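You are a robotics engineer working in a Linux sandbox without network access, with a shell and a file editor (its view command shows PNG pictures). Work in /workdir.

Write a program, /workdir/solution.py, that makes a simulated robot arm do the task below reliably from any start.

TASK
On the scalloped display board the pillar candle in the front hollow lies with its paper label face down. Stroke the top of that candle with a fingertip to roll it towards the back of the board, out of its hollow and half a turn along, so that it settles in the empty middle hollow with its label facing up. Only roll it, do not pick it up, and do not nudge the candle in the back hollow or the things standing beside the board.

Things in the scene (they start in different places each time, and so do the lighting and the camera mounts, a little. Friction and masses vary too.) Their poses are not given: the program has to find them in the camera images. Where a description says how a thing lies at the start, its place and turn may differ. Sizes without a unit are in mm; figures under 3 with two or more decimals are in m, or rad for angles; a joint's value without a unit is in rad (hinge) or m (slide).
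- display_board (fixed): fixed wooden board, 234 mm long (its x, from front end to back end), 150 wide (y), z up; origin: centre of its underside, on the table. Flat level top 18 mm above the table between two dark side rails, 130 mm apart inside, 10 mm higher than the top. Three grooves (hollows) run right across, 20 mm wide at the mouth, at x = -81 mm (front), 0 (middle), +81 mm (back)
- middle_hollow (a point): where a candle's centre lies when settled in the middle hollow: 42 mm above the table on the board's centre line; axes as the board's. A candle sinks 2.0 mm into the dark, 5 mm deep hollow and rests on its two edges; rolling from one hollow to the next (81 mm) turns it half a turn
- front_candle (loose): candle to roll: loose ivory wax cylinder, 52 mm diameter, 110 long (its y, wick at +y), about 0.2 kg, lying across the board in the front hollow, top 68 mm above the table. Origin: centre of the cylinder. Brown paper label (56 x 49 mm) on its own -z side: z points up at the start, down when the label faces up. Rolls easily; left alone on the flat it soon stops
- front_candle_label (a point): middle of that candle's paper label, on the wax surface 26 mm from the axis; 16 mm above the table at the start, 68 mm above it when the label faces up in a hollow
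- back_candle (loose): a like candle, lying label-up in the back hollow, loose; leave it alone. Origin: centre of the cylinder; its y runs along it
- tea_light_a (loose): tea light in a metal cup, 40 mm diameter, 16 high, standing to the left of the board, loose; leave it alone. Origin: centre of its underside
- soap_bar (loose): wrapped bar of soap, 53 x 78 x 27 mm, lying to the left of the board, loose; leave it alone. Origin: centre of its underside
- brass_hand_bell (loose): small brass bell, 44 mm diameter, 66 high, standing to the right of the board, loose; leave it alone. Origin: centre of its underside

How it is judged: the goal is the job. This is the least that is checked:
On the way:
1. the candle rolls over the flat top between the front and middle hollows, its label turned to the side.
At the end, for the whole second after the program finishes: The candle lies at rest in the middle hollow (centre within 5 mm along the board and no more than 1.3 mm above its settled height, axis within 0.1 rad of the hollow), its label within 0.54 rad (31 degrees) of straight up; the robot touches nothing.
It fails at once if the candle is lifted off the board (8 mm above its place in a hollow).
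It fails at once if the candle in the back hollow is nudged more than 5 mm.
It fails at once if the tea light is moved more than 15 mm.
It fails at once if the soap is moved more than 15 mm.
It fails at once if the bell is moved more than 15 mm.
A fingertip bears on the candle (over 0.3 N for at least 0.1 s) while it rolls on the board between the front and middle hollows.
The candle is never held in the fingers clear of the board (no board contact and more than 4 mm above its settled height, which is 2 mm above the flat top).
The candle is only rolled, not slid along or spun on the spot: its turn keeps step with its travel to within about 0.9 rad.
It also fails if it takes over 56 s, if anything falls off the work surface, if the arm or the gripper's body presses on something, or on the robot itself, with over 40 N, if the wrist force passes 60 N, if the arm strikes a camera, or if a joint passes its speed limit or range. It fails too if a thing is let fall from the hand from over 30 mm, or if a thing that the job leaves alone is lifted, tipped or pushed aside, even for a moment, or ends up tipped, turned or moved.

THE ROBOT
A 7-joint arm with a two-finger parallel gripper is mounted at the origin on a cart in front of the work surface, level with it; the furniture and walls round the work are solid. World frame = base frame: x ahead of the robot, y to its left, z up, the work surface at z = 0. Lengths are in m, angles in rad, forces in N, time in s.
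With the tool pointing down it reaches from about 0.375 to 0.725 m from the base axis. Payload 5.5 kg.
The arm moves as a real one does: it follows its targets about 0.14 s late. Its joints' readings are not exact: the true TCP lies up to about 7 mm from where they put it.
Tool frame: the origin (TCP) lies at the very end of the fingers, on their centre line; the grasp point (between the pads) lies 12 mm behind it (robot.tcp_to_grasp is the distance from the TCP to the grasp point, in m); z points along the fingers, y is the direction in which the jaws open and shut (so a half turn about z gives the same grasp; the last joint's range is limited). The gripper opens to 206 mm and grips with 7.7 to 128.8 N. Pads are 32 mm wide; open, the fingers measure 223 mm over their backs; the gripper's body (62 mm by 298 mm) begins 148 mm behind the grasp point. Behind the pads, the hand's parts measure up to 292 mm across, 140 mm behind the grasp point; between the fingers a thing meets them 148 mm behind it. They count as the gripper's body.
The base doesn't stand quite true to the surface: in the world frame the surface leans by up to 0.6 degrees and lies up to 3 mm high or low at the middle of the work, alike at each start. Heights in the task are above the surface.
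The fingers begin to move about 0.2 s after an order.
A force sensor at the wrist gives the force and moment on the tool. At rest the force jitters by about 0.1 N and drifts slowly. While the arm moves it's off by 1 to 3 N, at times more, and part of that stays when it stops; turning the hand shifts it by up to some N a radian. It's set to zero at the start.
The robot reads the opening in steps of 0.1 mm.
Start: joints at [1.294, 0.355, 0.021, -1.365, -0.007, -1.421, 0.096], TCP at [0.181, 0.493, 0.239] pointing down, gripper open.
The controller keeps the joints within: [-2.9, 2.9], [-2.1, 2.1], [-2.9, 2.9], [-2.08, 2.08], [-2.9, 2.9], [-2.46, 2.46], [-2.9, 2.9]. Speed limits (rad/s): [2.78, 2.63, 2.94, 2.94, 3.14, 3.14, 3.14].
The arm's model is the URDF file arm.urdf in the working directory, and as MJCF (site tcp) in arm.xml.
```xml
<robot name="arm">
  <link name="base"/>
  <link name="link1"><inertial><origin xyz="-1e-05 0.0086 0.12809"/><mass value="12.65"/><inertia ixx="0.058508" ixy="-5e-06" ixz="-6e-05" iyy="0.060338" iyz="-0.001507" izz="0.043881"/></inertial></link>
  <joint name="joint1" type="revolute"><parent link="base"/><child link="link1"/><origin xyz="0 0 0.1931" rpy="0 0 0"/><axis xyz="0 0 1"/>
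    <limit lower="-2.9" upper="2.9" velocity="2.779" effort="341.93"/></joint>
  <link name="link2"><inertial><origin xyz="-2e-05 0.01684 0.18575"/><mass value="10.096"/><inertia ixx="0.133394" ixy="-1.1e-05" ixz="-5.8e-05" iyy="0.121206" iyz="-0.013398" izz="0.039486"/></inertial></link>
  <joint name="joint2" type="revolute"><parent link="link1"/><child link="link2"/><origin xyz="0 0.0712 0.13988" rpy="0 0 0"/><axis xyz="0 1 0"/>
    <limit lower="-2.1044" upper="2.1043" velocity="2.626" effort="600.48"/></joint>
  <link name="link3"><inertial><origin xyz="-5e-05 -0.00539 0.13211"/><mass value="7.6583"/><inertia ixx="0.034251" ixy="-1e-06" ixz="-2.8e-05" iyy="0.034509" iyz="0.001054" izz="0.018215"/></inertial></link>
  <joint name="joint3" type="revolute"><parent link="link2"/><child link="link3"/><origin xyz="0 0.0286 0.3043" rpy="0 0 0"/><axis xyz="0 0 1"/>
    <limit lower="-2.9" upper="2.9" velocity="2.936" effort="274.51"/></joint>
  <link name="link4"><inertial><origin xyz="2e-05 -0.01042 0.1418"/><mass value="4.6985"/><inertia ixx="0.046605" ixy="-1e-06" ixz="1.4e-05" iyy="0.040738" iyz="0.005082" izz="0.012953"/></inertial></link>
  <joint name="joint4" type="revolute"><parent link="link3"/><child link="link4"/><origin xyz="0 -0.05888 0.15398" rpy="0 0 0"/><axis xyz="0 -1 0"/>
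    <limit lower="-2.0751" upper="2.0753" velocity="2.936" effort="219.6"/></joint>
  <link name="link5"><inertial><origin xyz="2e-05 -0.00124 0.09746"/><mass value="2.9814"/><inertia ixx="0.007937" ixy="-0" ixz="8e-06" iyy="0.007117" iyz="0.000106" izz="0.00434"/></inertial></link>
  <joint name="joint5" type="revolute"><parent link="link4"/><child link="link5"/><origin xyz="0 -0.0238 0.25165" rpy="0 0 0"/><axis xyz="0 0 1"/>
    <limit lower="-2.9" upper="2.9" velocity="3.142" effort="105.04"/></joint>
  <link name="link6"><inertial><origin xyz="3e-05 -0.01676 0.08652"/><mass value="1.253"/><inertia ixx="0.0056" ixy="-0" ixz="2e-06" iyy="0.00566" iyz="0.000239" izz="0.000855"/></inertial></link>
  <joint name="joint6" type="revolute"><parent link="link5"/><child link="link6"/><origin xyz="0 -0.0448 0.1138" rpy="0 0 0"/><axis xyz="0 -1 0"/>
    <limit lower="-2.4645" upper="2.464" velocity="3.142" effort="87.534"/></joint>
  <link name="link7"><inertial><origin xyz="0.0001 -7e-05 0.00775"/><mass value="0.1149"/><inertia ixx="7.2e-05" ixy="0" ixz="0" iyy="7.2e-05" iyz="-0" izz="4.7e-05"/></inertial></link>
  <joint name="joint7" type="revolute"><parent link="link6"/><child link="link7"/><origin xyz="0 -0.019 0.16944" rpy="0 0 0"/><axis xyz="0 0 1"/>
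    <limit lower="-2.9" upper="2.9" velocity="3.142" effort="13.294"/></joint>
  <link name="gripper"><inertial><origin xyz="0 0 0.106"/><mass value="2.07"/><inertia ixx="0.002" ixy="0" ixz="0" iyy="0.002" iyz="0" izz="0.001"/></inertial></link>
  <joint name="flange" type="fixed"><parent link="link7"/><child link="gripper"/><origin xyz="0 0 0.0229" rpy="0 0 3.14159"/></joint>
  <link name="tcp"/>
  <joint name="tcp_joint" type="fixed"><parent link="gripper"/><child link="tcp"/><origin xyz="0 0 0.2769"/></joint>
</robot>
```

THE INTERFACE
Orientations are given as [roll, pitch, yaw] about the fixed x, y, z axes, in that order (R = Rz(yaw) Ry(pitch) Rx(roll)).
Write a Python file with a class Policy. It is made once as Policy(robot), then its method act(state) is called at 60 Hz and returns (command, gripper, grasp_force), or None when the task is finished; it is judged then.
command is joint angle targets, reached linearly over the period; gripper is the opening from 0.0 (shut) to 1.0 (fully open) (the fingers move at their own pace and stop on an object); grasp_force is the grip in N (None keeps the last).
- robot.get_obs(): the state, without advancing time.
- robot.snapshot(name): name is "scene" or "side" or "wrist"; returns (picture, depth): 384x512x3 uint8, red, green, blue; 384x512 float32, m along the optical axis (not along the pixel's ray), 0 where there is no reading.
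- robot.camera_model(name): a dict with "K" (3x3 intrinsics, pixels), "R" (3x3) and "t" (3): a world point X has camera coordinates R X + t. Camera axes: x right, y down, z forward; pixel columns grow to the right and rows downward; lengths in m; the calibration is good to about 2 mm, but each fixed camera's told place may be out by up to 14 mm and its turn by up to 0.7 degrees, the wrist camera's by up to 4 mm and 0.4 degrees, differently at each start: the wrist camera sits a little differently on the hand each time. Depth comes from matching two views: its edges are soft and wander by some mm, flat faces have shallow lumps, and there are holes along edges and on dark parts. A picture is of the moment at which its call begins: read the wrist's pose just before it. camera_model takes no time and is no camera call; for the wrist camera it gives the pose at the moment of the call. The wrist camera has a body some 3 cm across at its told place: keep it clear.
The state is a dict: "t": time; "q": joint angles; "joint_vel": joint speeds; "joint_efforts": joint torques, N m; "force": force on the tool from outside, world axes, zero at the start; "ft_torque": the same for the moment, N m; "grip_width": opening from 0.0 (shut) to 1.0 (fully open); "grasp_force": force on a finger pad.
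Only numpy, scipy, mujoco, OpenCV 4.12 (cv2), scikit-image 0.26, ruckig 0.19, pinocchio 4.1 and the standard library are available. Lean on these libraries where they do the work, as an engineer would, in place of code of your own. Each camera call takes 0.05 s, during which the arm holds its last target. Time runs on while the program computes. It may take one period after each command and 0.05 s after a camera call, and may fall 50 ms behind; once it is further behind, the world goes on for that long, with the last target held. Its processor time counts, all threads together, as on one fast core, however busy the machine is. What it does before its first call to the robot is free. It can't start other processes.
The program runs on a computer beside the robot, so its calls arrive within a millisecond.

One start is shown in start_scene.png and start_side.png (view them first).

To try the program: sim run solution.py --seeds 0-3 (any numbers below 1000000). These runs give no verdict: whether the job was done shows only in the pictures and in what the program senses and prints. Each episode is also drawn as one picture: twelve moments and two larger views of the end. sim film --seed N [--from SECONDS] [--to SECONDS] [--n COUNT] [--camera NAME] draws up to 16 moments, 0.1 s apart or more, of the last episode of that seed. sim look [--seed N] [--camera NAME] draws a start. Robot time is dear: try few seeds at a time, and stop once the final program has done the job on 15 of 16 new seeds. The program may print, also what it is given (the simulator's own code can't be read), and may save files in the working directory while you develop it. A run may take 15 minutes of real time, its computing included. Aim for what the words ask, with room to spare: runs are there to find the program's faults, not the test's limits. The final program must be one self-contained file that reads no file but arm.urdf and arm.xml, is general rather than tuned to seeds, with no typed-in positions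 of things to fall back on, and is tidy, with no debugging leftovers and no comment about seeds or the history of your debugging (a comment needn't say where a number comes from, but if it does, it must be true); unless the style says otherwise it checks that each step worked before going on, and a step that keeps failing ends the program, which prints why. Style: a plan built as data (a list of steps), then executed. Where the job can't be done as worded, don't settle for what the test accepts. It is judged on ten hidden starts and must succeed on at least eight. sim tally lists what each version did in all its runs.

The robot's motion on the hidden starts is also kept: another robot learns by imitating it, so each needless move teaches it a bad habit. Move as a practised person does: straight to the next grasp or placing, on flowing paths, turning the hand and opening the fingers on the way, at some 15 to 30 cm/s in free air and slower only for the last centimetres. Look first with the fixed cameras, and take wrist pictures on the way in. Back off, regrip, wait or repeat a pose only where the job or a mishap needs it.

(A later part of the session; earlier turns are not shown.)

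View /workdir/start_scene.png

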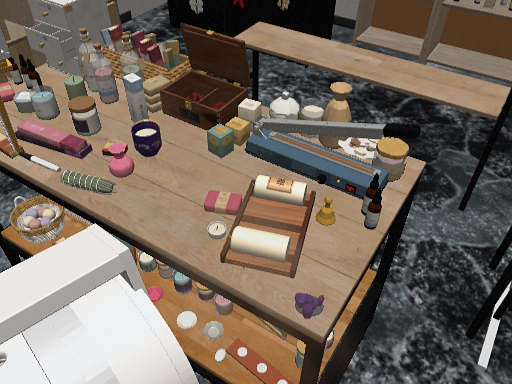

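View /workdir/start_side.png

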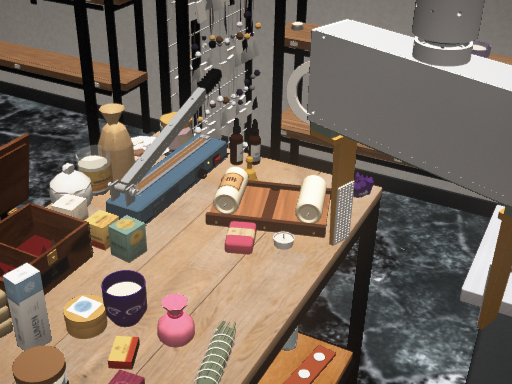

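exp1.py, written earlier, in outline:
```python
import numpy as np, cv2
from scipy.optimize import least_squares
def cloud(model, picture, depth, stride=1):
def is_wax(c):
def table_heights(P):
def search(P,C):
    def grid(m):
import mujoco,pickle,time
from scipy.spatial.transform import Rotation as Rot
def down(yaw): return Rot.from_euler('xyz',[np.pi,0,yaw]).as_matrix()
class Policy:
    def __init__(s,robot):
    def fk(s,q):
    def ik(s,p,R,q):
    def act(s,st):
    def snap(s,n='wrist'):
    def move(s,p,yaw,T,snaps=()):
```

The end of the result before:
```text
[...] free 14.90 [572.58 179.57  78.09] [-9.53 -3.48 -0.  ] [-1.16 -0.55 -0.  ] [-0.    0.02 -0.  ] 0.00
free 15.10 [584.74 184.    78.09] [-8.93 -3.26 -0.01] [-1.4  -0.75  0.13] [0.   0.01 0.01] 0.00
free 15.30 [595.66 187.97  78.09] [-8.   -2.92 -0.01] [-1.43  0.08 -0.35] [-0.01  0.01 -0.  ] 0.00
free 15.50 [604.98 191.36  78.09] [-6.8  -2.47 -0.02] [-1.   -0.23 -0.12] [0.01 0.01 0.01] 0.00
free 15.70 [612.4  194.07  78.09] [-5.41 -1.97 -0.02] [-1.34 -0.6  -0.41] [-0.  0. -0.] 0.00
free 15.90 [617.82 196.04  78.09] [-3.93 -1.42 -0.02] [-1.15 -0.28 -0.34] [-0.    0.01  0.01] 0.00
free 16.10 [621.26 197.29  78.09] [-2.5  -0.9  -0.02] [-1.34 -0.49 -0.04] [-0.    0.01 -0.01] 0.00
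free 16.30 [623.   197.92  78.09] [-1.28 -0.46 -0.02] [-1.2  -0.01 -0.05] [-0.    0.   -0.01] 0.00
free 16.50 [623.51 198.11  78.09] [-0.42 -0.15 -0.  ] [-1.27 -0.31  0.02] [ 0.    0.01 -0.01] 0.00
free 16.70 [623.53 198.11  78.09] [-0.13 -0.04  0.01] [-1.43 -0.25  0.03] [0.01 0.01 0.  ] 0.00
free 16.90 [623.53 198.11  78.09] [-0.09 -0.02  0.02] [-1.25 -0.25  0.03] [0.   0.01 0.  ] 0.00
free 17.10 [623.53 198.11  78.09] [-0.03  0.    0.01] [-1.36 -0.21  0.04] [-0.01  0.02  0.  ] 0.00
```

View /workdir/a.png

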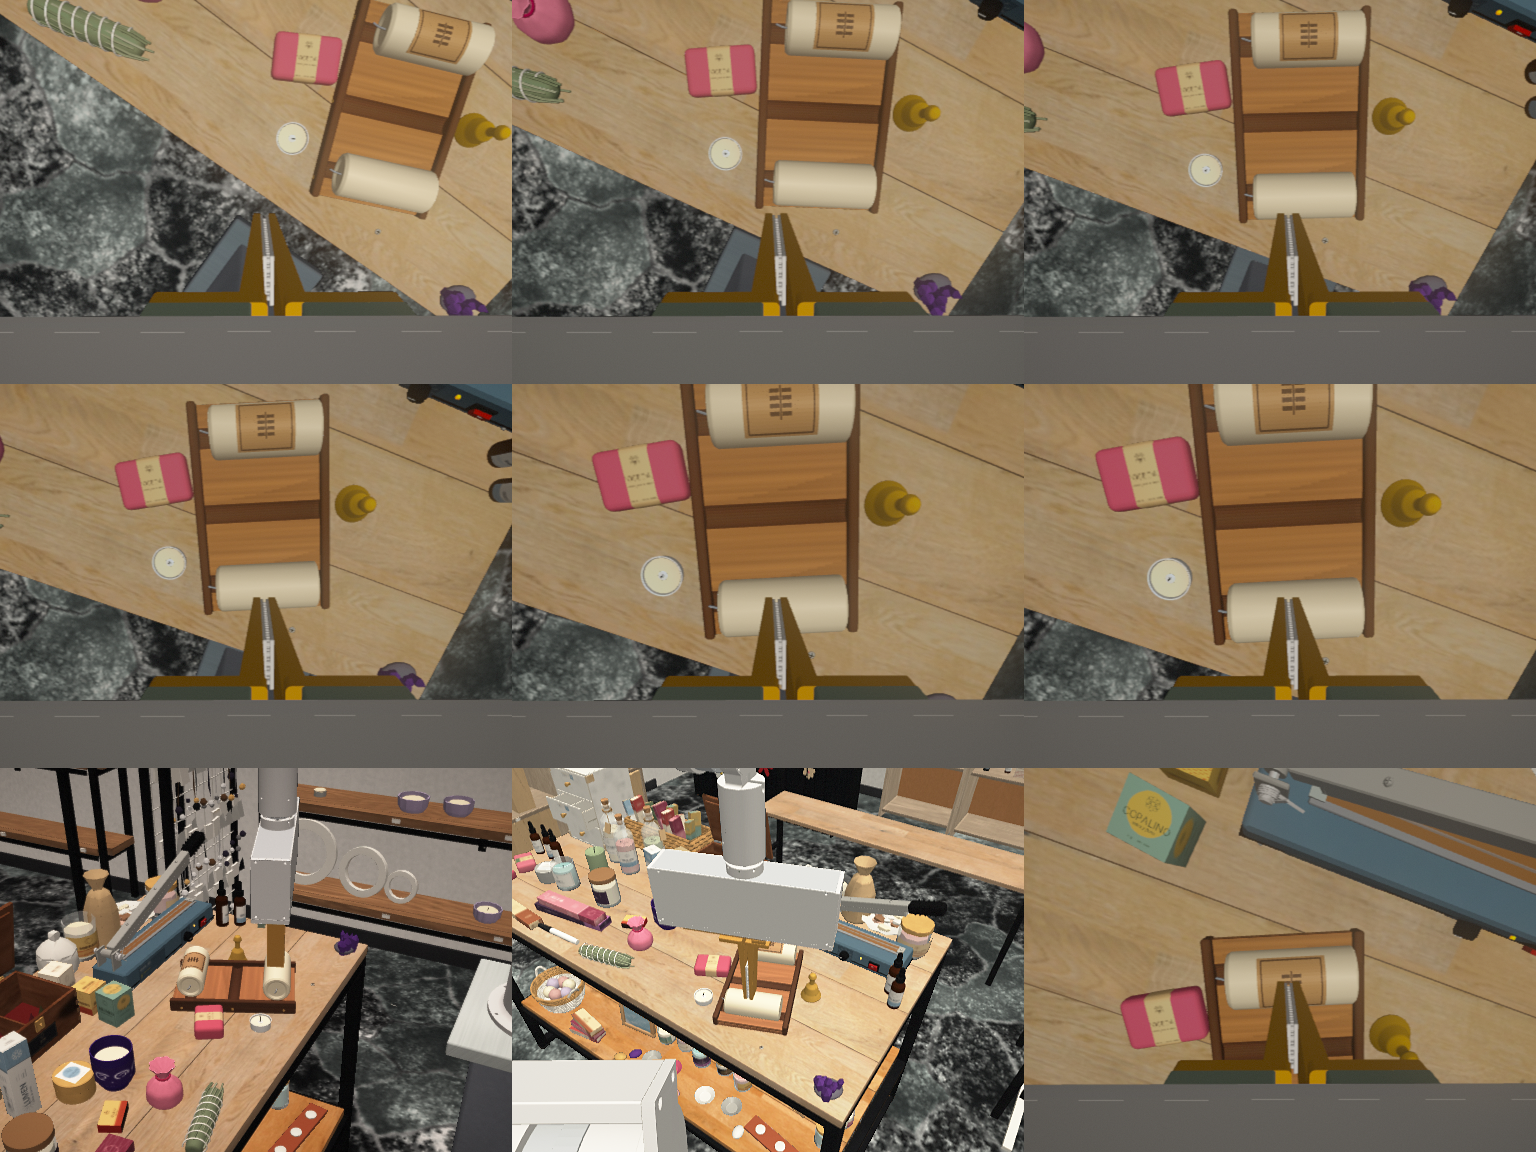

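```bash
cd /workdir; cat > v2.py <<'E'
import pickle,glob,numpy as np,cv2,mujoco
from exp1 import *
np.set_printoptions(precision=2,suppress=True,linewidth=220)
log,sn=pickle.load(open(sorted(glob.glob('data/e1_*'))[-1],'rb'))
P=Policy(None)
q=log[0][1]['q'];p,R=P.fk(q);y0=np.arctan2(R[1,0],R[0,0]);yaw=search(*cloud(*sn[0][2:]))[2]
out=[]
for i,(ph,st,p,a) in enumerate(log):
    u=min(1,(i+1)/150);u=u**3*(10-15*u+6*u*u)
    q=P.ik(p,down(y0+(yaw-y0)*u),q)
    P.D.qpos[:]=st['q'];P.D.qvel[:]=0;mujoco.mj_forward(P.M,P.D)
    out.append(np.r_[st['t'],q,st['q'],st['joint_vel'],st['joint_efforts']-P.D.qfrc_bias])
out=np.array(out);np.save('data/id.npy',out)
print(out[-1,1:8],out[600,1:8])
for r in out:
    if 11.6<r[0]<14 and round(r[0]*60)%3==0 or round(r[0]*60)%30==0: print('%.2f'%r[0],(r[1:8]-r[8:15])*1e3,r[15:22]*1e3,r[22:])
def plot(name,t,rows,W=1800,H=200):
    ims=[]
    for title,ys in rows:
        im=np.full((H,W,3),255,np.uint8);lo=min(np.min(y) for y in ys);hi=max(np.max(y) for y in ys)+1e-9
        X=(t-t[0])/(t[-1]-t[0])*W
        for s in range(int(t[0])+1,int(t[-1])+1):
            x=int((s-t[0])/(t[-1]-t[0])*W);cv2.line(im,(x,0),(x,H),(220,)*3);cv2.putText(im,str(s),(x,H-3),0,.4,(0,0,0))
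        z=int(H-5-(0-lo)/(hi-lo)*(H-10));cv2.line(im,(0,z),(W,z),(170,)*3)
        for y,c in zip(ys,[(255,0,0),(0,0,255),(0,150,0),(0,0,0),(200,0,200)]):
            cv2.polylines(im,[np.c_[X,H-5-(y-lo)/(hi-lo)*(H-10)].astype(np.int32)],False,c)
        cv2.putText(im,'%s [%.2f %.2f]'%(title,lo,hi),(5,15),0,.5,(0,0,0));ims.append(im)
    cv2.imwrite(name,np.vstack(ims))
t=out[:,0];rows=[]
for j in (0,1,3,5):
    e=np.interp(t-.14,t,out[:,1+j])-out[:,8+j]
    rows+=[('j%d err(mrad), vel/20'%(j+1),[np.clip(e*1e3,-15,15),np.clip(out[:,15+j]*50,-15,15)]),('tau',[out[:,22+j]])]
plot('b.png',t,rows)
E
python3 v2.py
```

View /workdir/b.png

```text
[ 0.47  0.79 -0.19 -1.12  0.14 -1.24 -0.06] [ 0.6   0.56 -0.32 -1.62  0.2  -1.   -0.13]
0.00 [ 0.37 -0.89 -0.38 -1.34  0.01  1.39  0.02] [-0.74 -0.14  0.91  0.25  0.34  1.02  0.53] [-0.09 -0.79 -0.11  0.02 -0.01 -0.03  0.  ]
0.50 [-12.78 -10.83 -15.38 -19.29   6.27  11.29  -0.82] [-30.1  -33.64 -58.44 -91.57   0.97  58.8    0.36] [-29.82 -48.77 -22.68 -16.31   5.4    4.89  -0.13]
1.00 [-44.53 -12.65 -40.83 -40.99  11.82  27.57 -10.62] [-264.47 -101.3  -259.21 -284.78   75.79  178.53  -58.31] [-32.67 -30.78 -21.15 -12.25   5.08   5.25  -0.53]
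1.50 [-82.1   28.13 -38.61  -2.7   17.64  21.84 -29.18] [-529.07   62.63 -287.26  -80.07  108.41  157.92 -185.98] [-32.39  64.77 -14.32  -3.3    5.44   5.07  -0.55]
2.00 [-62.12  38.69 -11.43  31.02  14.56   4.79 -16.16] [-404.83  178.03  -85.19  130.65  104.26   41.86 -115.36] [-36.75  51.04 -16.95  14.62   4.86   4.91  -0.52]
2.50 [-12.64   9.45  -1.49   8.36   2.72  -0.24  -1.95] [-135.11   98.85  -16.18   93.36   26.4     0.67  -19.43] [ -4.28  15.2  -13.57   4.31   4.91   4.67  -0.51]
3.00 [-1.14  0.68 -0.1   0.46 -0.02 -0.35 -0.  ] [-0.53 -0.08 -0.79  1.23  0.29 -0.54 -0.39] [-18.78  31.71 -13.83   9.63   4.99   3.75  -0.51]
3.50 [-0.06  4.37  0.05 -8.87  2.16 12.75 -1.75] [  0.46   9.26  -0.18   0.26  -0.39  15.7  -11.64] [-18.28  37.53 -14.52   1.16   5.72   6.07  -0.51]
4.00 [ -2.42  18.4    7.07 -23.33   8.4   42.81  -7.5 ] [ -16.42  144.74    0.43 -189.3    61.15  315.51  -52.88] [-19.1   31.57   7.26  -6.86   5.07   5.3   -0.52]
4.50 [ 0.02 -0.15  0.84 -0.78  0.13  0.37 -0.06] [ 0.3   0.38  0.73 -0.11  1.43  4.95 -1.17] [-17.46  19.14  13.62  -8.28   5.02   4.79  -0.51]
5.00 [-0.07  0.43  0.01 -0.52  0.29  1.18 -0.22] [-0.39  0.96  0.26 -4.35 -0.69  0.42  0.58] [-17.41  18.74  13.17  -9.56   5.25   5.43  -0.54]
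5.50 [-0.34  1.27  0.37 -0.58  0.27  1.04 -0.19] [-0.1   9.93 -0.15 -4.04 -0.09  7.13 -0.93] [-19.99  31.64  15.22  -9.82   5.26   4.87  -0.51]
6.00 [ 0.16  0.56 -0.04 -0.57  0.29  1.06 -0.2 ] [-0.42  3.24  0.11 -4.1   0.29  7.45 -1.7 ] [-18.03  31.51  12.64  -9.78   5.27   4.88  -0.51]
6.50 [-0.13  0.53  0.33 -0.56  0.29  1.06 -0.2 ] [-0.29  3.61 -0.35 -3.48  0.28  7.18 -1.27] [-18.44  31.44  14.34  -9.78   5.28   4.87  -0.51]
7.00 [-0.34  0.53 -0.13 -0.55  0.3   1.06 -0.2 ] [-4.18  3.71 -1.2  -4.26 -0.07  6.73 -1.35] [-19.72  31.45  12.76  -9.79   5.3    4.87  -0.51]
7.50 [ 0.05  0.53  0.26 -0.55  0.3   1.06 -0.2 ] [-1.12  2.92 -0.25 -2.91  0.23  6.7  -1.88] [-17.8   31.45  13.85  -9.77   5.31   4.88  -0.51]
8.00 [-0.26  0.53 -0.14 -0.55  0.32  1.05 -0.2 ] [ 0.42  3.04 -0.38 -3.11 -0.59  6.1  -1.35] [-19.4   31.42  12.97  -9.78   5.33   4.88  -0.51]
8.50 [ 0.19  0.54  0.27 -0.54  0.31  1.05 -0.2 ] [-0.46  3.82  0.27 -3.83  0.28  6.97 -1.68] [-17.93  31.43  14.08  -9.76   5.31   4.87  -0.51]
9.00 [-0.1   0.53 -0.12 -0.54  0.34  1.05 -0.2 ] [ 0.06  3.31 -0.47 -2.5  -0.36  5.86 -1.24] [-18.29  31.44  12.91  -9.77   5.39   4.87  -0.51]
9.50 [-0.41  0.55  0.28 -0.55  0.35  1.06 -0.2 ] [ 0.41  3.2  -0.04 -3.04  0.81  7.11 -1.81] [-21.39  31.58  14.18  -9.84   5.41   4.89  -0.51]
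10.00 [ 0.21  0.52  0.01 -0.73 -0.01  0.57 -0.01] [-0.3   0.06 -0.19  0.35 -0.01 -0.3   0.89] [-18.93  36.3   14.09 -12.22   5.08   5.62  -0.52]
10.50 [ 0.22  0.52  0.01 -0.73 -0.02  0.53 -0.  ] [ 1.   -0.05  0.3  -0.04  0.33  0.21  0.36] [-18.92  36.27  14.08 -12.22   5.1    5.63  -0.51]
11.00 [ 0.28  0.16 -0.07 -0.37 -0.18 -0.17  0.13] [-0.13 -0.52  0.3   0.5   0.03 -0.07 -0.66] [-18.62  33.6   13.85 -11.41   4.96   5.13  -0.49]
11.50 [ 0.27  0.15 -0.08 -0.37 -0.17 -0.17  0.14] [-0.03  0.28  0.68  0.33  0.23 -0.23 -0.26] [-18.61  33.14  13.76 -11.1    4.86   4.74  -0.46]
11.65 [ 0.28  0.14 -0.08 -0.36 -0.18 -0.2   0.14] [-0.27  0.43 -0.57 -0.34  0.14  0.14  0.83] [-18.61  33.15  13.76 -11.1    4.86   4.74  -0.46]
11.70 [ 0.3   0.05 -0.1  -0.27 -0.21 -0.37  0.17] [-0.17 -0.68 -0.27 -0.62  0.38  0.71  0.47] [-18.6   33.09  13.76 -11.08   4.85   4.73  -0.46]
11.75 [ 0.34 -0.17 -0.15 -0.06 -0.31 -0.8   0.25] [ 0.1  -0.5  -0.18 -0.14 -0.55  0.3   0.66] [-18.55  32.61  13.71 -10.94   4.83   4.66  -0.45]
11.80 [ 0.4  -0.55 -0.24  0.32 -0.47 -1.53  0.39] [ 0.35 -0.19 -0.06 -0.27 -0.    0.44  0.56] [-18.39  31.26  13.6  -10.54   4.76   4.42  -0.45]
11.85 [ 0.5  -1.1  -0.36  0.86 -0.71 -2.6   0.6 ] [-0.34  0.43  0.13 -0.07 -0.48  0.33  0.32] [-18.11  28.68  13.37  -9.74   4.64   3.92  -0.42]
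11.90 [ 0.62 -1.82 -0.53  1.58 -1.02 -4.01  0.87] [ 0.53  0.07 -0.1   0.61  0.41 -0.85 -0.29] [-17.67  24.67  13.01  -8.47   4.42   3.07  -0.37]
11.95 [ 0.77 -2.69 -0.72  2.45 -1.4  -5.71  1.2 ] [ 0.06  0.36 -0.42  0.34 -0.19 -0.2   0.63] [-17.08  19.19  12.51  -6.67   4.1    1.86  -0.31]
12.00 [ 0.94 -3.68 -0.95  3.44 -1.82 -7.65  1.57] [ 0.48  0.38  0.5  -0.61 -0.67  1.02  0.31] [-16.36  12.37  11.86  -4.4    3.67   0.27  -0.21]
12.05 [ 1.12 -4.76 -1.18  4.52 -2.29 -9.75  1.97] [-0.81 -0.19 -0.25  0.77  0.86  0.39 -0.34] [-15.53   4.37  11.1   -1.68   3.16  -1.67  -0.11]
12.10 [  1.32  -5.87  -1.43   5.66  -2.77 -11.95   2.39] [ 0.4  -0.2   0.5   0.32 -0.55 -0.43  0.94] [-14.63  -4.49  10.25   1.42   2.56  -3.92   0.02]
12.15 [  1.51  -6.98  -1.67   6.77  -3.24 -13.88   2.82] [ -0.83  -0.81  -0.4   -0.09  -0.04 -19.41   0.7 ] [-13.68 -13.91   9.32   4.77   1.91  -5.35   0.16]
12.20 [  1.69  -8.05  -1.9    7.84  -3.69 -14.64   3.22] [ -1.22   0.58  -0.99   2.62   0.2  -31.89  -0.25] [-12.76 -23.47   8.39   7.72   1.23  -5.68   0.32]
12.25 [  1.85  -9.03  -2.1    8.45  -4.1  -14.86   3.58] [ -0.21   0.69   0.18  12.68   0.02 -36.36   0.42] [-11.87 -32.81   7.44   8.11   0.52  -5.98   0.48]
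12.30 [  2.    -9.75  -2.3    8.58  -4.48 -14.56   3.79] [ -0.92  -6.54   0.94  16.67   1.25 -44.47  12.59] [-11.04 -35.91   6.56   8.11  -0.15  -5.83   0.54]
12.35 [  2.11  -9.93  -2.47   8.49  -4.81 -13.41   3.36] [  0.82 -14.93   0.22  16.56  -0.26 -64.    17.63] [ -9.27 -41.83   4.8   10.6   -1.48  -5.74   0.52]
12.40 [  2.2   -9.37  -2.59   7.98  -5.05 -10.81   2.73] [  0.35 -29.     0.78  25.08   0.53 -74.19  14.68] [ -6.96 -42.95   2.53  12.26  -3.21  -4.75   0.51]
12.45 [ 2.25 -8.03 -2.66  6.85 -5.21 -8.25  2.21] [ -0.03 -38.43   0.78  35.5    0.09 -56.36  11.89] [ -4.65 -38.67   0.22  11.67  -4.97  -4.52   0.52]
12.50 [ 2.29 -6.22 -2.71  5.26 -5.12 -6.29  1.74] [  0.01 -41.46  -0.59  37.57 -13.91 -41.25   9.58] [ -2.38 -33.02  -2.06   9.92  -5.84  -4.68   0.51]
12.55 [ 2.3  -4.33 -2.73  3.55 -4.04 -4.72  1.33] [ -0.75 -36.85  -0.25  33.56 -26.82 -30.51   8.03] [ -0.12 -28.44  -4.32   8.2   -5.13  -4.79   0.51]
12.60 [ 2.3  -2.69 -2.72  2.11 -2.88 -3.43  1.  ] [  0.07 -27.76  -0.57  24.54 -18.65 -23.05   5.76] [  2.08 -25.97  -6.52   7.23  -4.82  -4.84   0.51]
12.65 [ 2.3  -1.51 -2.73  1.17 -2.15 -2.48  0.76] [  0.22 -18.91  -0.71  12.78 -10.4  -15.61   4.08] [  4.28 -25.68  -8.68   7.2   -4.92  -4.85   0.51]
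12.70 [ 2.28 -0.77 -2.71  0.78 -1.72 -1.84  0.59] [  1.01 -10.18   0.68   6.01  -8.58 -11.44   3.65] [  6.46 -26.99 -10.82   7.91  -5.03  -4.85   0.51]
12.75 [ 2.23 -0.35 -2.67  0.82 -1.38 -1.43  0.47] [-0.25 -4.32 -0.12  0.57 -5.77 -8.48  1.95] [  8.61 -28.93 -12.93   8.91  -5.05  -4.86   0.51]
12.80 [ 2.14 -0.1  -2.59  1.1  -1.11 -1.2   0.39] [-0.31 -0.12 -0.2   0.99 -5.09 -6.04  0.58] [ 10.64 -30.61 -14.97   9.64  -5.06  -4.84   0.51]
12.85 [ 1.98  0.15 -2.41  1.56 -0.9  -1.12  0.36] [-0.19  0.24 -3.97 -0.34 -3.44 -3.53  1.47] [ 12.44 -30.33 -15.83  10.65  -5.1   -4.86   0.52]
12.90 [ 1.75  0.52 -1.84  2.15 -0.76 -1.14  0.33] [  0.17  -0.16 -10.39   4.52  -3.02  -5.09   1.88] [ 13.91 -28.95 -14.7   11.25  -5.12  -4.84   0.51]
12.95 [ 1.45  1.01 -1.06  2.67 -0.62 -1.23  0.33] [  0.15   0.84 -10.08  10.3   -2.85  -5.14   1.52] [ 14.97 -26.44 -13.48  11.09  -5.07  -4.84   0.52]
13.00 [ 1.06  1.65 -0.29  3.19 -0.51 -1.41  0.35] [-0.6  -0.36 -6.16 15.18 -2.41 -6.75  1.61] [ 15.51 -22.51 -12.75  10.83  -5.04  -4.86   0.51]
13.05 [ 0.57  2.45  0.33  3.75 -0.44 -1.67  0.39] [ 0.06 -0.21 -1.59 19.96 -3.87 -7.82  2.89] [ 15.41 -16.82 -12.59  10.69  -5.04  -4.88   0.51]
13.10 [-0.03  3.42  0.83  4.44 -0.42 -1.96  0.44] [-0.66  0.29 -0.59 22.99 -0.79 -8.67  2.06] [ 14.56  -9.05 -11.95  10.71  -5.09  -4.9    0.52]
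13.15 [-0.74  4.58  1.42  5.27 -0.42 -2.29  0.5 ] [ -0.06   0.72   0.47  27.62  -0.95 -11.58   2.2 ] [ 12.85   1.14 -10.42  10.91  -5.1   -4.91   0.52]
13.20 [-1.57  5.92  2.1   6.21 -0.42 -2.65  0.57] [  0.11  -0.33   0.63  32.39  -2.04 -13.77   2.79] [10.16 14.12 -8.28 11.17 -5.09 -4.91  0.52]
13.25 [-2.51  7.47  2.9   7.24 -0.43 -3.05  0.65] [  0.69  -0.25   0.25  38.54  -3.21 -16.87   3.75] [ 6.36 30.25 -5.4  11.43 -5.09 -4.92  0.51]
13.30 [-3.58  9.08  3.79  8.3  -0.45 -3.47  0.74] [  0.62   9.57   0.41  46.41  -3.24 -19.82   3.51] [ 1.33 43.23 -1.72 11.5  -5.08 -4.93  0.51]
13.35 [-4.77 10.14  4.79  9.36 -0.47 -3.92  0.84] [ -0.33  28.05  -0.04  54.4   -3.02 -22.09   5.41] [-5.06 46.14  2.88 11.4  -5.06 -4.94  0.51]
13.40 [-6.09 10.5   5.9  10.44 -0.51 -4.4   0.94] [ -0.11  45.13  -0.38  61.17  -3.06 -25.78   6.02] [-12.92  43.65   8.46  11.36  -5.07  -4.96   0.51]
13.45 [-7.53 10.32  7.11 11.57 -0.57 -4.88  1.05] [ -1.32  56.71   0.06  67.81  -3.11 -29.11   5.57] [-21.89  39.33  15.11  11.49  -5.09  -4.96   0.51]
13.50 [-8.71  9.93  8.07 12.76 -0.64 -5.36  1.18] [-15.07  61.89  16.84  75.52  -4.13 -32.36   7.12] [-24.74  35.7   18.1   11.73  -5.07  -4.94   0.51]
13.55 [-9.25  9.58  8.17 13.99 -0.7  -5.86  1.31] [-30.    63.67  35.42  83.13  -4.57 -35.35   8.26] [-24.14  33.49  17.27  11.99  -5.07  -4.94   0.52]
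13.60 [-9.24  9.43  7.62 15.22 -0.79 -6.38  1.44] [-41.64  63.85  46.25  91.3   -4.55 -38.65   8.97] [-22.55  32.62  15.14  12.18  -5.12  -4.95   0.51]
13.65 [-8.9   9.51  6.9  16.44 -0.9  -6.9   1.58] [-49.25  63.26  47.75 100.12  -4.25 -41.52  10.22] [-21.07  32.75  13.45  12.27  -5.16  -4.98   0.52]
13.70 [-8.45  9.8   6.35 17.63 -0.99 -7.43  1.73] [-51.59  62.67  43.73 109.19  -5.71 -45.02  11.2 ] [-19.97  33.48  12.82  12.27  -5.17  -5.     0.51]
13.75 [-8.01 10.25  6.13 18.78 -1.08 -7.96  1.88] [-52.07  65.66  39.89 116.57  -6.49 -48.66  11.86] [-19.27  34.42  13.06  12.23  -5.15  -5.     0.51]
13.80 [-7.67 10.8   6.19 19.92 -1.16 -8.48  2.03] [-51.42  67.01  38.22 124.29  -7.94 -52.74  11.66] [-18.88  35.3   13.68  12.2   -5.11  -5.01   0.51]
13.85 [-7.46 11.39  6.39 21.04 -1.24 -8.99  2.19] [-51.4   71.08  37.59 132.86  -8.02 -57.57  14.2 ] [-18.75  35.95  14.26  12.18  -5.1   -5.01   0.51]
13.90 [-7.38 11.97  6.63 22.15 -1.35 -9.51  2.35] [-49.86  74.88  38.62 140.15  -8.31 -59.76  14.68] [-18.8   36.34  14.57  12.18  -5.1   -5.02   0.51]
13.95 [ -7.41  12.53   6.85  23.25  -1.47 -10.     2.52] [-50.67  79.19  42.15 147.65  -9.1  -63.09  15.88] [-18.97  36.49  14.63  12.19  -5.1   -5.03   0.52]
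14.00 [ -7.54  13.05   7.03  24.32  -1.6  -10.5    2.69] [-50.09  82.6   45.19 156.17 -10.09 -66.39  17.1 ] [-19.19  36.48  14.54  12.22  -5.11  -5.04   0.51]
14.50 [ -9.11  16.7    8.65  32.45  -2.97 -14.49   4.26] [-60.57 110.13  57.33 214.69 -18.62 -93.55  27.34] [-19.5   35.73  14.38  11.86  -5.15  -5.1    0.52]
15.00 [ -8.53  16.84   8.82  33.73  -3.92 -15.59   4.92] [ -59.06  114.45   59.64  228.42  -25.71 -105.03   33.2 ] [-18.92  34.07  14.14  10.83  -5.14  -5.11   0.51]
15.50 [ -6.12  12.95   6.92  26.58  -3.62 -12.65   4.06] [-43.94  91.89  48.48 188.65 -24.13 -89.5   28.17] [-18.31  31.72  13.7    9.37  -5.12  -5.04   0.51]
16.00 [-2.83  6.31  3.41 13.12 -1.95 -6.35  2.03] [-21.63  47.44  26.08  99.13 -15.25 -48.49  15.42] [-17.94  29.77  13.27   8.24  -5.08  -4.93   0.51]
16.50 [-0.35  0.78  0.41  1.64 -0.23 -0.73  0.23] [-3.32  6.98  4.35 16.36 -2.6  -9.41  2.76] [-18.14  30.24  13.26   8.66  -5.05  -4.85   0.51]
17.00 [-0.05  0.09  0.02  0.12  0.    0.01 -0.  ] [ 0.43  0.27 -0.    0.78  0.74 -0.43 -0.25] [-18.6   31.97  13.53   9.72  -5.07  -4.85   0.51]
```

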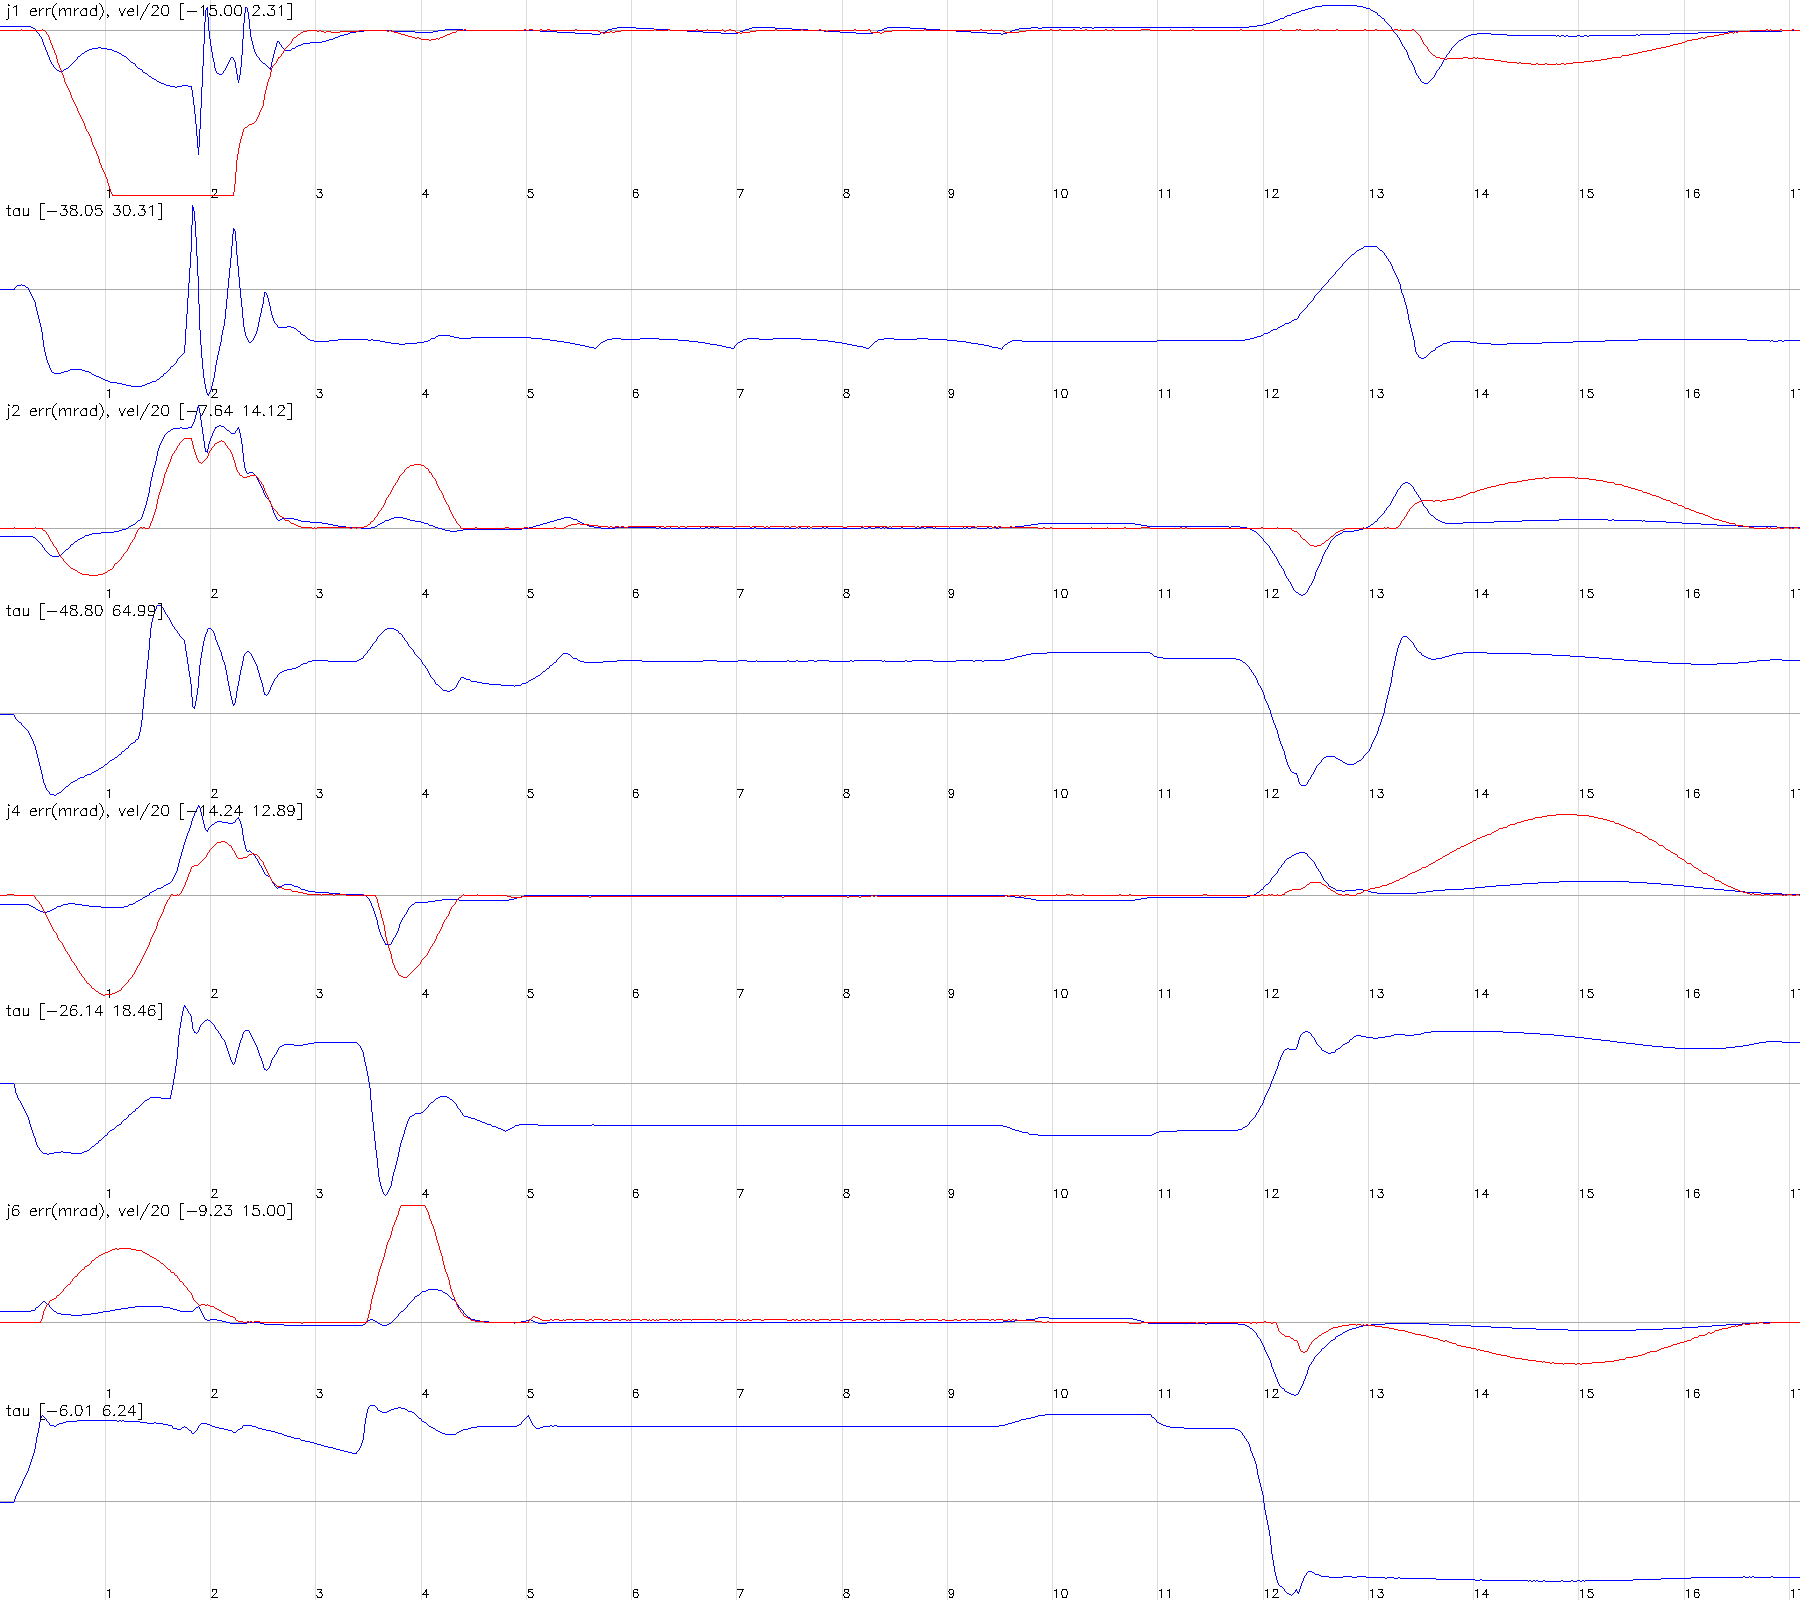

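```bash
cd /workdir; cat > v3.py <<'E'
import pickle,glob,numpy as np,cv2
from exp1 import *
np.set_printoptions(precision=2,suppress=True,linewidth=220)
log,sn=pickle.load(open(sorted(glob.glob('data/e1_*'))[-1],'rb'))
P=Policy(None)
S=[]
for f in sorted(glob.glob('data/p_*.pkl')):
    d=pickle.load(open(f,'rb'));S.append((P.fk(d['st']['q']),)+d['wrist'])
S+=[s[1:] for s in sn if s[0]=='wrist']
ims=[]
for (p,R),m,im,dp in S:
    W,C=cloud(m,im,dp);T=(W-p)@R*1e3
    k=(abs(T[:,0]-31)<10)&(T[:,2]<-168)&(abs(T[:,1])<60)
    A=np.c_[np.ones(k.sum()),T[k,1],T[k,2]+180];c=np.linalg.lstsq(A,T[k,0],rcond=None)[0]
    print('body x %.2f slopes deg %.2f %.2f rms %.2f'%(c[0],np.degrees(c[1]),np.degrees(c[2]),np.std(A@c-T[k,0])),end=' ')
    k=(abs(T[:,0]-c[0])<1.5)&(abs(T[:,1])>50)&(abs(T[:,1])<75)&(T[:,2]<-140);print('edge z',np.percentile(T[k,2],99.5).round(2),end=' ')
    br=(C[:,2]<.35*C[:,0])&(T[:,2]<8)&(T[:,2]>-100)&(T[:,0]>8)&(T[:,0]<25)
    print('finger x',[np.median(T[br&(abs(T[:,2]-z)<6),0]).round(2) for z in(-90,-70,-50,-30,-15)],np.percentile(T[br,2],99.7).round(2))
    o=np.zeros((600,300,3),np.uint8);k=(T[:,2]<40)&(T[:,2]>-260)&(abs(T[:,0])<70);o[((T[k,2]+260)*2).astype(int),(T[k,0]*2+150).astype(int)]=np.clip(C[k]*1.5,0,255)
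    o[520,118:182]=(255,0,0);o[300:520:4,182]=(255,0,0)
    ims.append(o)
cv2.imwrite('b.png',np.hstack(ims[:3]+ims[7:8]+ims[10:13])[...,::-1])
cr=[]
for i in(7,11,12):
    im,dp=S[i][2:]
    cr.append(np.vstack([cv2.resize(x[180:340,200:330],None,fx=4,fy=4,interpolation=cv2.INTER_NEAREST) for x in(im[...,::-1],cv2.applyColorMap(np.clip((dp-.1)*1000,0,255).astype(np.uint8),cv2.COLORMAP_TURBO))]))
cv2.imwrite('c.png',np.hstack(cr))
sc,c0,yaw=search(*cloud(*sn[0][2:]))
def fit(W,C,c,yaw):
    x=np.r_[c,yaw]
    def loc(x,W):
        return (W-x[:3])@Rot.from_euler('z',x[3]).as_matrix()
    for tol in(.015,.006,.003):
        L=loc(x,W);k=(abs(np.hypot(L[:,0],L[:,2])-RADIUS)<tol)&(L[:,2]>0.004)&(abs(L[:,1])<.07)&is_wax(C)
        y=np.percentile(L[k,1],[1,99]);k&=abs(L[:,1]-y.mean())<.048
        r=least_squares(lambda x:np.r_[(lambda L:np.hypot(L[:,0],L[:,2])-RADIUS)(loc(x,W[k])),loc(x,W[k])[:,1].mean()-(L[k,1].mean()-y.mean())],x,loss='soft_l1',f_scale=.001);x=r.x
    return x[:3]*1e3,np.degrees(x[3]).round(2),k.sum(),(np.std(r.fun)*1e3).round(2),np.diff(y)*1e3
ex=np.array([np.cos(yaw),np.sin(yaw),0])
for s in sn[:1]+sn[2:-1]:
    W,C=cloud(*s[2:]);print(s[0],fit(W,C,c0-PITCH*ex,yaw),end='')
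    try:print(fit(W,C,c0+PITCH*ex,yaw))
    except Exception as e:print()
E
python3 v3.py
```

View /workdir/b.png

View /workdir/c.png

```text
body x 31.17 slopes deg -0.02 -0.36 rms 0.41 edge z -167.64 finger x [np.float64(14.99), np.float64(15.8), np.float64(15.59), np.float64(15.47), np.float64(15.63)] 3.34
body x 27.98 slopes deg -0.22 -0.31 rms 0.43 edge z -165.74 finger x [np.float64(12.32), np.float64(12.79), np.float64(12.95), np.float64(12.85), np.float64(12.36)] 0.36
body x 28.67 slopes deg 0.07 -0.33 rms 0.42 edge z -167.4 finger x [np.float64(12.7), np.float64(13.28), np.float64(13.28), np.float64(13.36), np.float64(13.11)] -0.04
body x 29.55 slopes deg 0.07 -0.35 rms 0.41 edge z -166.89 finger x [np.float64(13.39), np.float64(13.98), np.float64(13.88), np.float64(14.09), np.float64(13.61)] 0.85
body x 33.84 slopes deg -0.20 -0.06 rms 0.41 edge z -165.13 finger x [np.float64(16.12), np.float64(18.58), np.float64(18.41), np.float64(18.55), np.float64(18.39)] 1.39
body x 31.97 slopes deg 0.19 -0.18 rms 0.41 edge z -163.46 finger x [np.float64(15.04), np.float64(16.68), np.float64(16.38), np.float64(16.26), np.float64(16.0)] 1.93
body x 29.55 slopes deg 0.07 -0.34 rms 0.42 edge z -166.89 finger x [np.float64(13.36), np.float64(14.02), np.float64(14.03), np.float64(14.35), np.float64(13.98)] -0.76
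body x 29.54 slopes deg 0.07 -0.34 rms 0.42 edge z -166.79 finger x [np.float64(14.51), np.float64(14.27), np.float64(14.05), np.float64(13.89), np.float64(14.38)] 1.2
body x 29.54 slopes deg 0.06 -0.39 rms 0.42 edge z -166.84 finger x [np.float64(14.5), np.float64(14.23), np.float64(14.02), np.float64(14.33), np.float64(14.69)] 1.4
body x 29.55 slopes deg 0.05 -0.36 rms 0.42 edge z -166.83 finger x [np.float64(14.51), np.float64(14.31), np.float64(14.34), np.float64(14.02), np.float64(14.39)] -3.21
body x 29.54 slopes deg 0.07 -0.42 rms 0.41 edge z -166.94 finger x [np.float64(14.39), np.float64(14.32), np.float64(14.06), np.float64(14.28), np.float64(14.4)] -0.34
body x 29.54 slopes deg 0.06 -0.35 rms 0.42 edge z -166.64 finger x [np.float64(14.41), np.float64(14.46), np.float64(14.3), np.float64(13.89), np.float64(14.44)] -3.26
body x 29.55 slopes deg 0.07 -0.35 rms 0.41 edge z -166.63 finger x [np.float64(14.45), np.float64(14.29), np.float64(14.18), np.float64(13.91), np.float64(14.25)] -3.5
body x 29.56 slopes deg 0.07 -0.33 rms 0.42 edge z -166.73 finger x [np.float64(14.52), np.float64(14.41), np.float64(14.26), np.float64(14.42), np.float64(14.56)] -3.96
scene (array([490.04, 146.17,  37.14]), np.float64(24.37), np.int64(984), np.float64(1.39), array([102.52]))(array([639.43, 205.51,  37.24]), np.float64(25.25), np.int64(391), np.float64(1.44), array([99.63]))
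wrist (array([478.87, 142.49,  42.04]), np.float64(23.22), np.int64(3492), np.float64(0.78), array([104.16]))(array([629.87, 201.15,  42.11]), np.float64(23.03), np.int64(2333), np.float64(0.81), array([105.47]))
wrist (array([479.37, 141.99,  42.37]), np.float64(22.61), np.int64(3825), np.float64(0.73), array([103.42]))(array([630.24, 200.74,  42.53]), np.float64(23.27), np.int64(2498), np.float64(0.81), array([105.16]))
wrist (array([479.6 , 141.74,  42.56]), np.float64(22.95), np.int64(3739), np.float64(0.75), array([103.96]))(array([630.47, 200.45,  42.55]), np.float64(23.07), np.int64(2542), np.float64(0.76), array([105.51]))
wrist (array([479.54, 142.02,  42.61]), np.float64(22.77), np.int64(3572), np.float64(0.74), array([103.37]))(array([630.45, 200.56,  42.67]), np.float64(22.93), np.int64(2562), np.float64(0.76), array([105.54]))
wrist (array([479.69, 142.05,  42.7 ]), np.float64(22.67), np.int64(4835), np.float64(0.71), array([104.35]))(array([630.97, 200.55,  42.83]), np.float64(23.29), np.int64(3725), np.float64(0.69), array([105.38]))
wrist (array([479.95, 142.12,  42.46]), np.float64(22.73), np.int64(5245), np.float64(0.71), array([105.]))(array([630.89, 200.53,  42.87]), np.float64(23.34), np.int64(3819), np.float64(0.7), array([105.15]))
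side (array([477.84, 144.97,  36.8 ]), np.float64(25.12), np.int64(345), np.float64(1.46), array([101.82]))(array([628.98, 205.59,  38.1 ]), np.float64(23.45), np.int64(226), np.float64(1.36), array([100.73]))
scene (array([491.5 , 146.16,  37.66]), np.float64(24.96), np.int64(865), np.float64(1.4), array([101.92]))(array([647.1 , 191.45,  37.34]), np.float64(24.68), np.int64(227), np.float64(1.41), array([70.87]))
```

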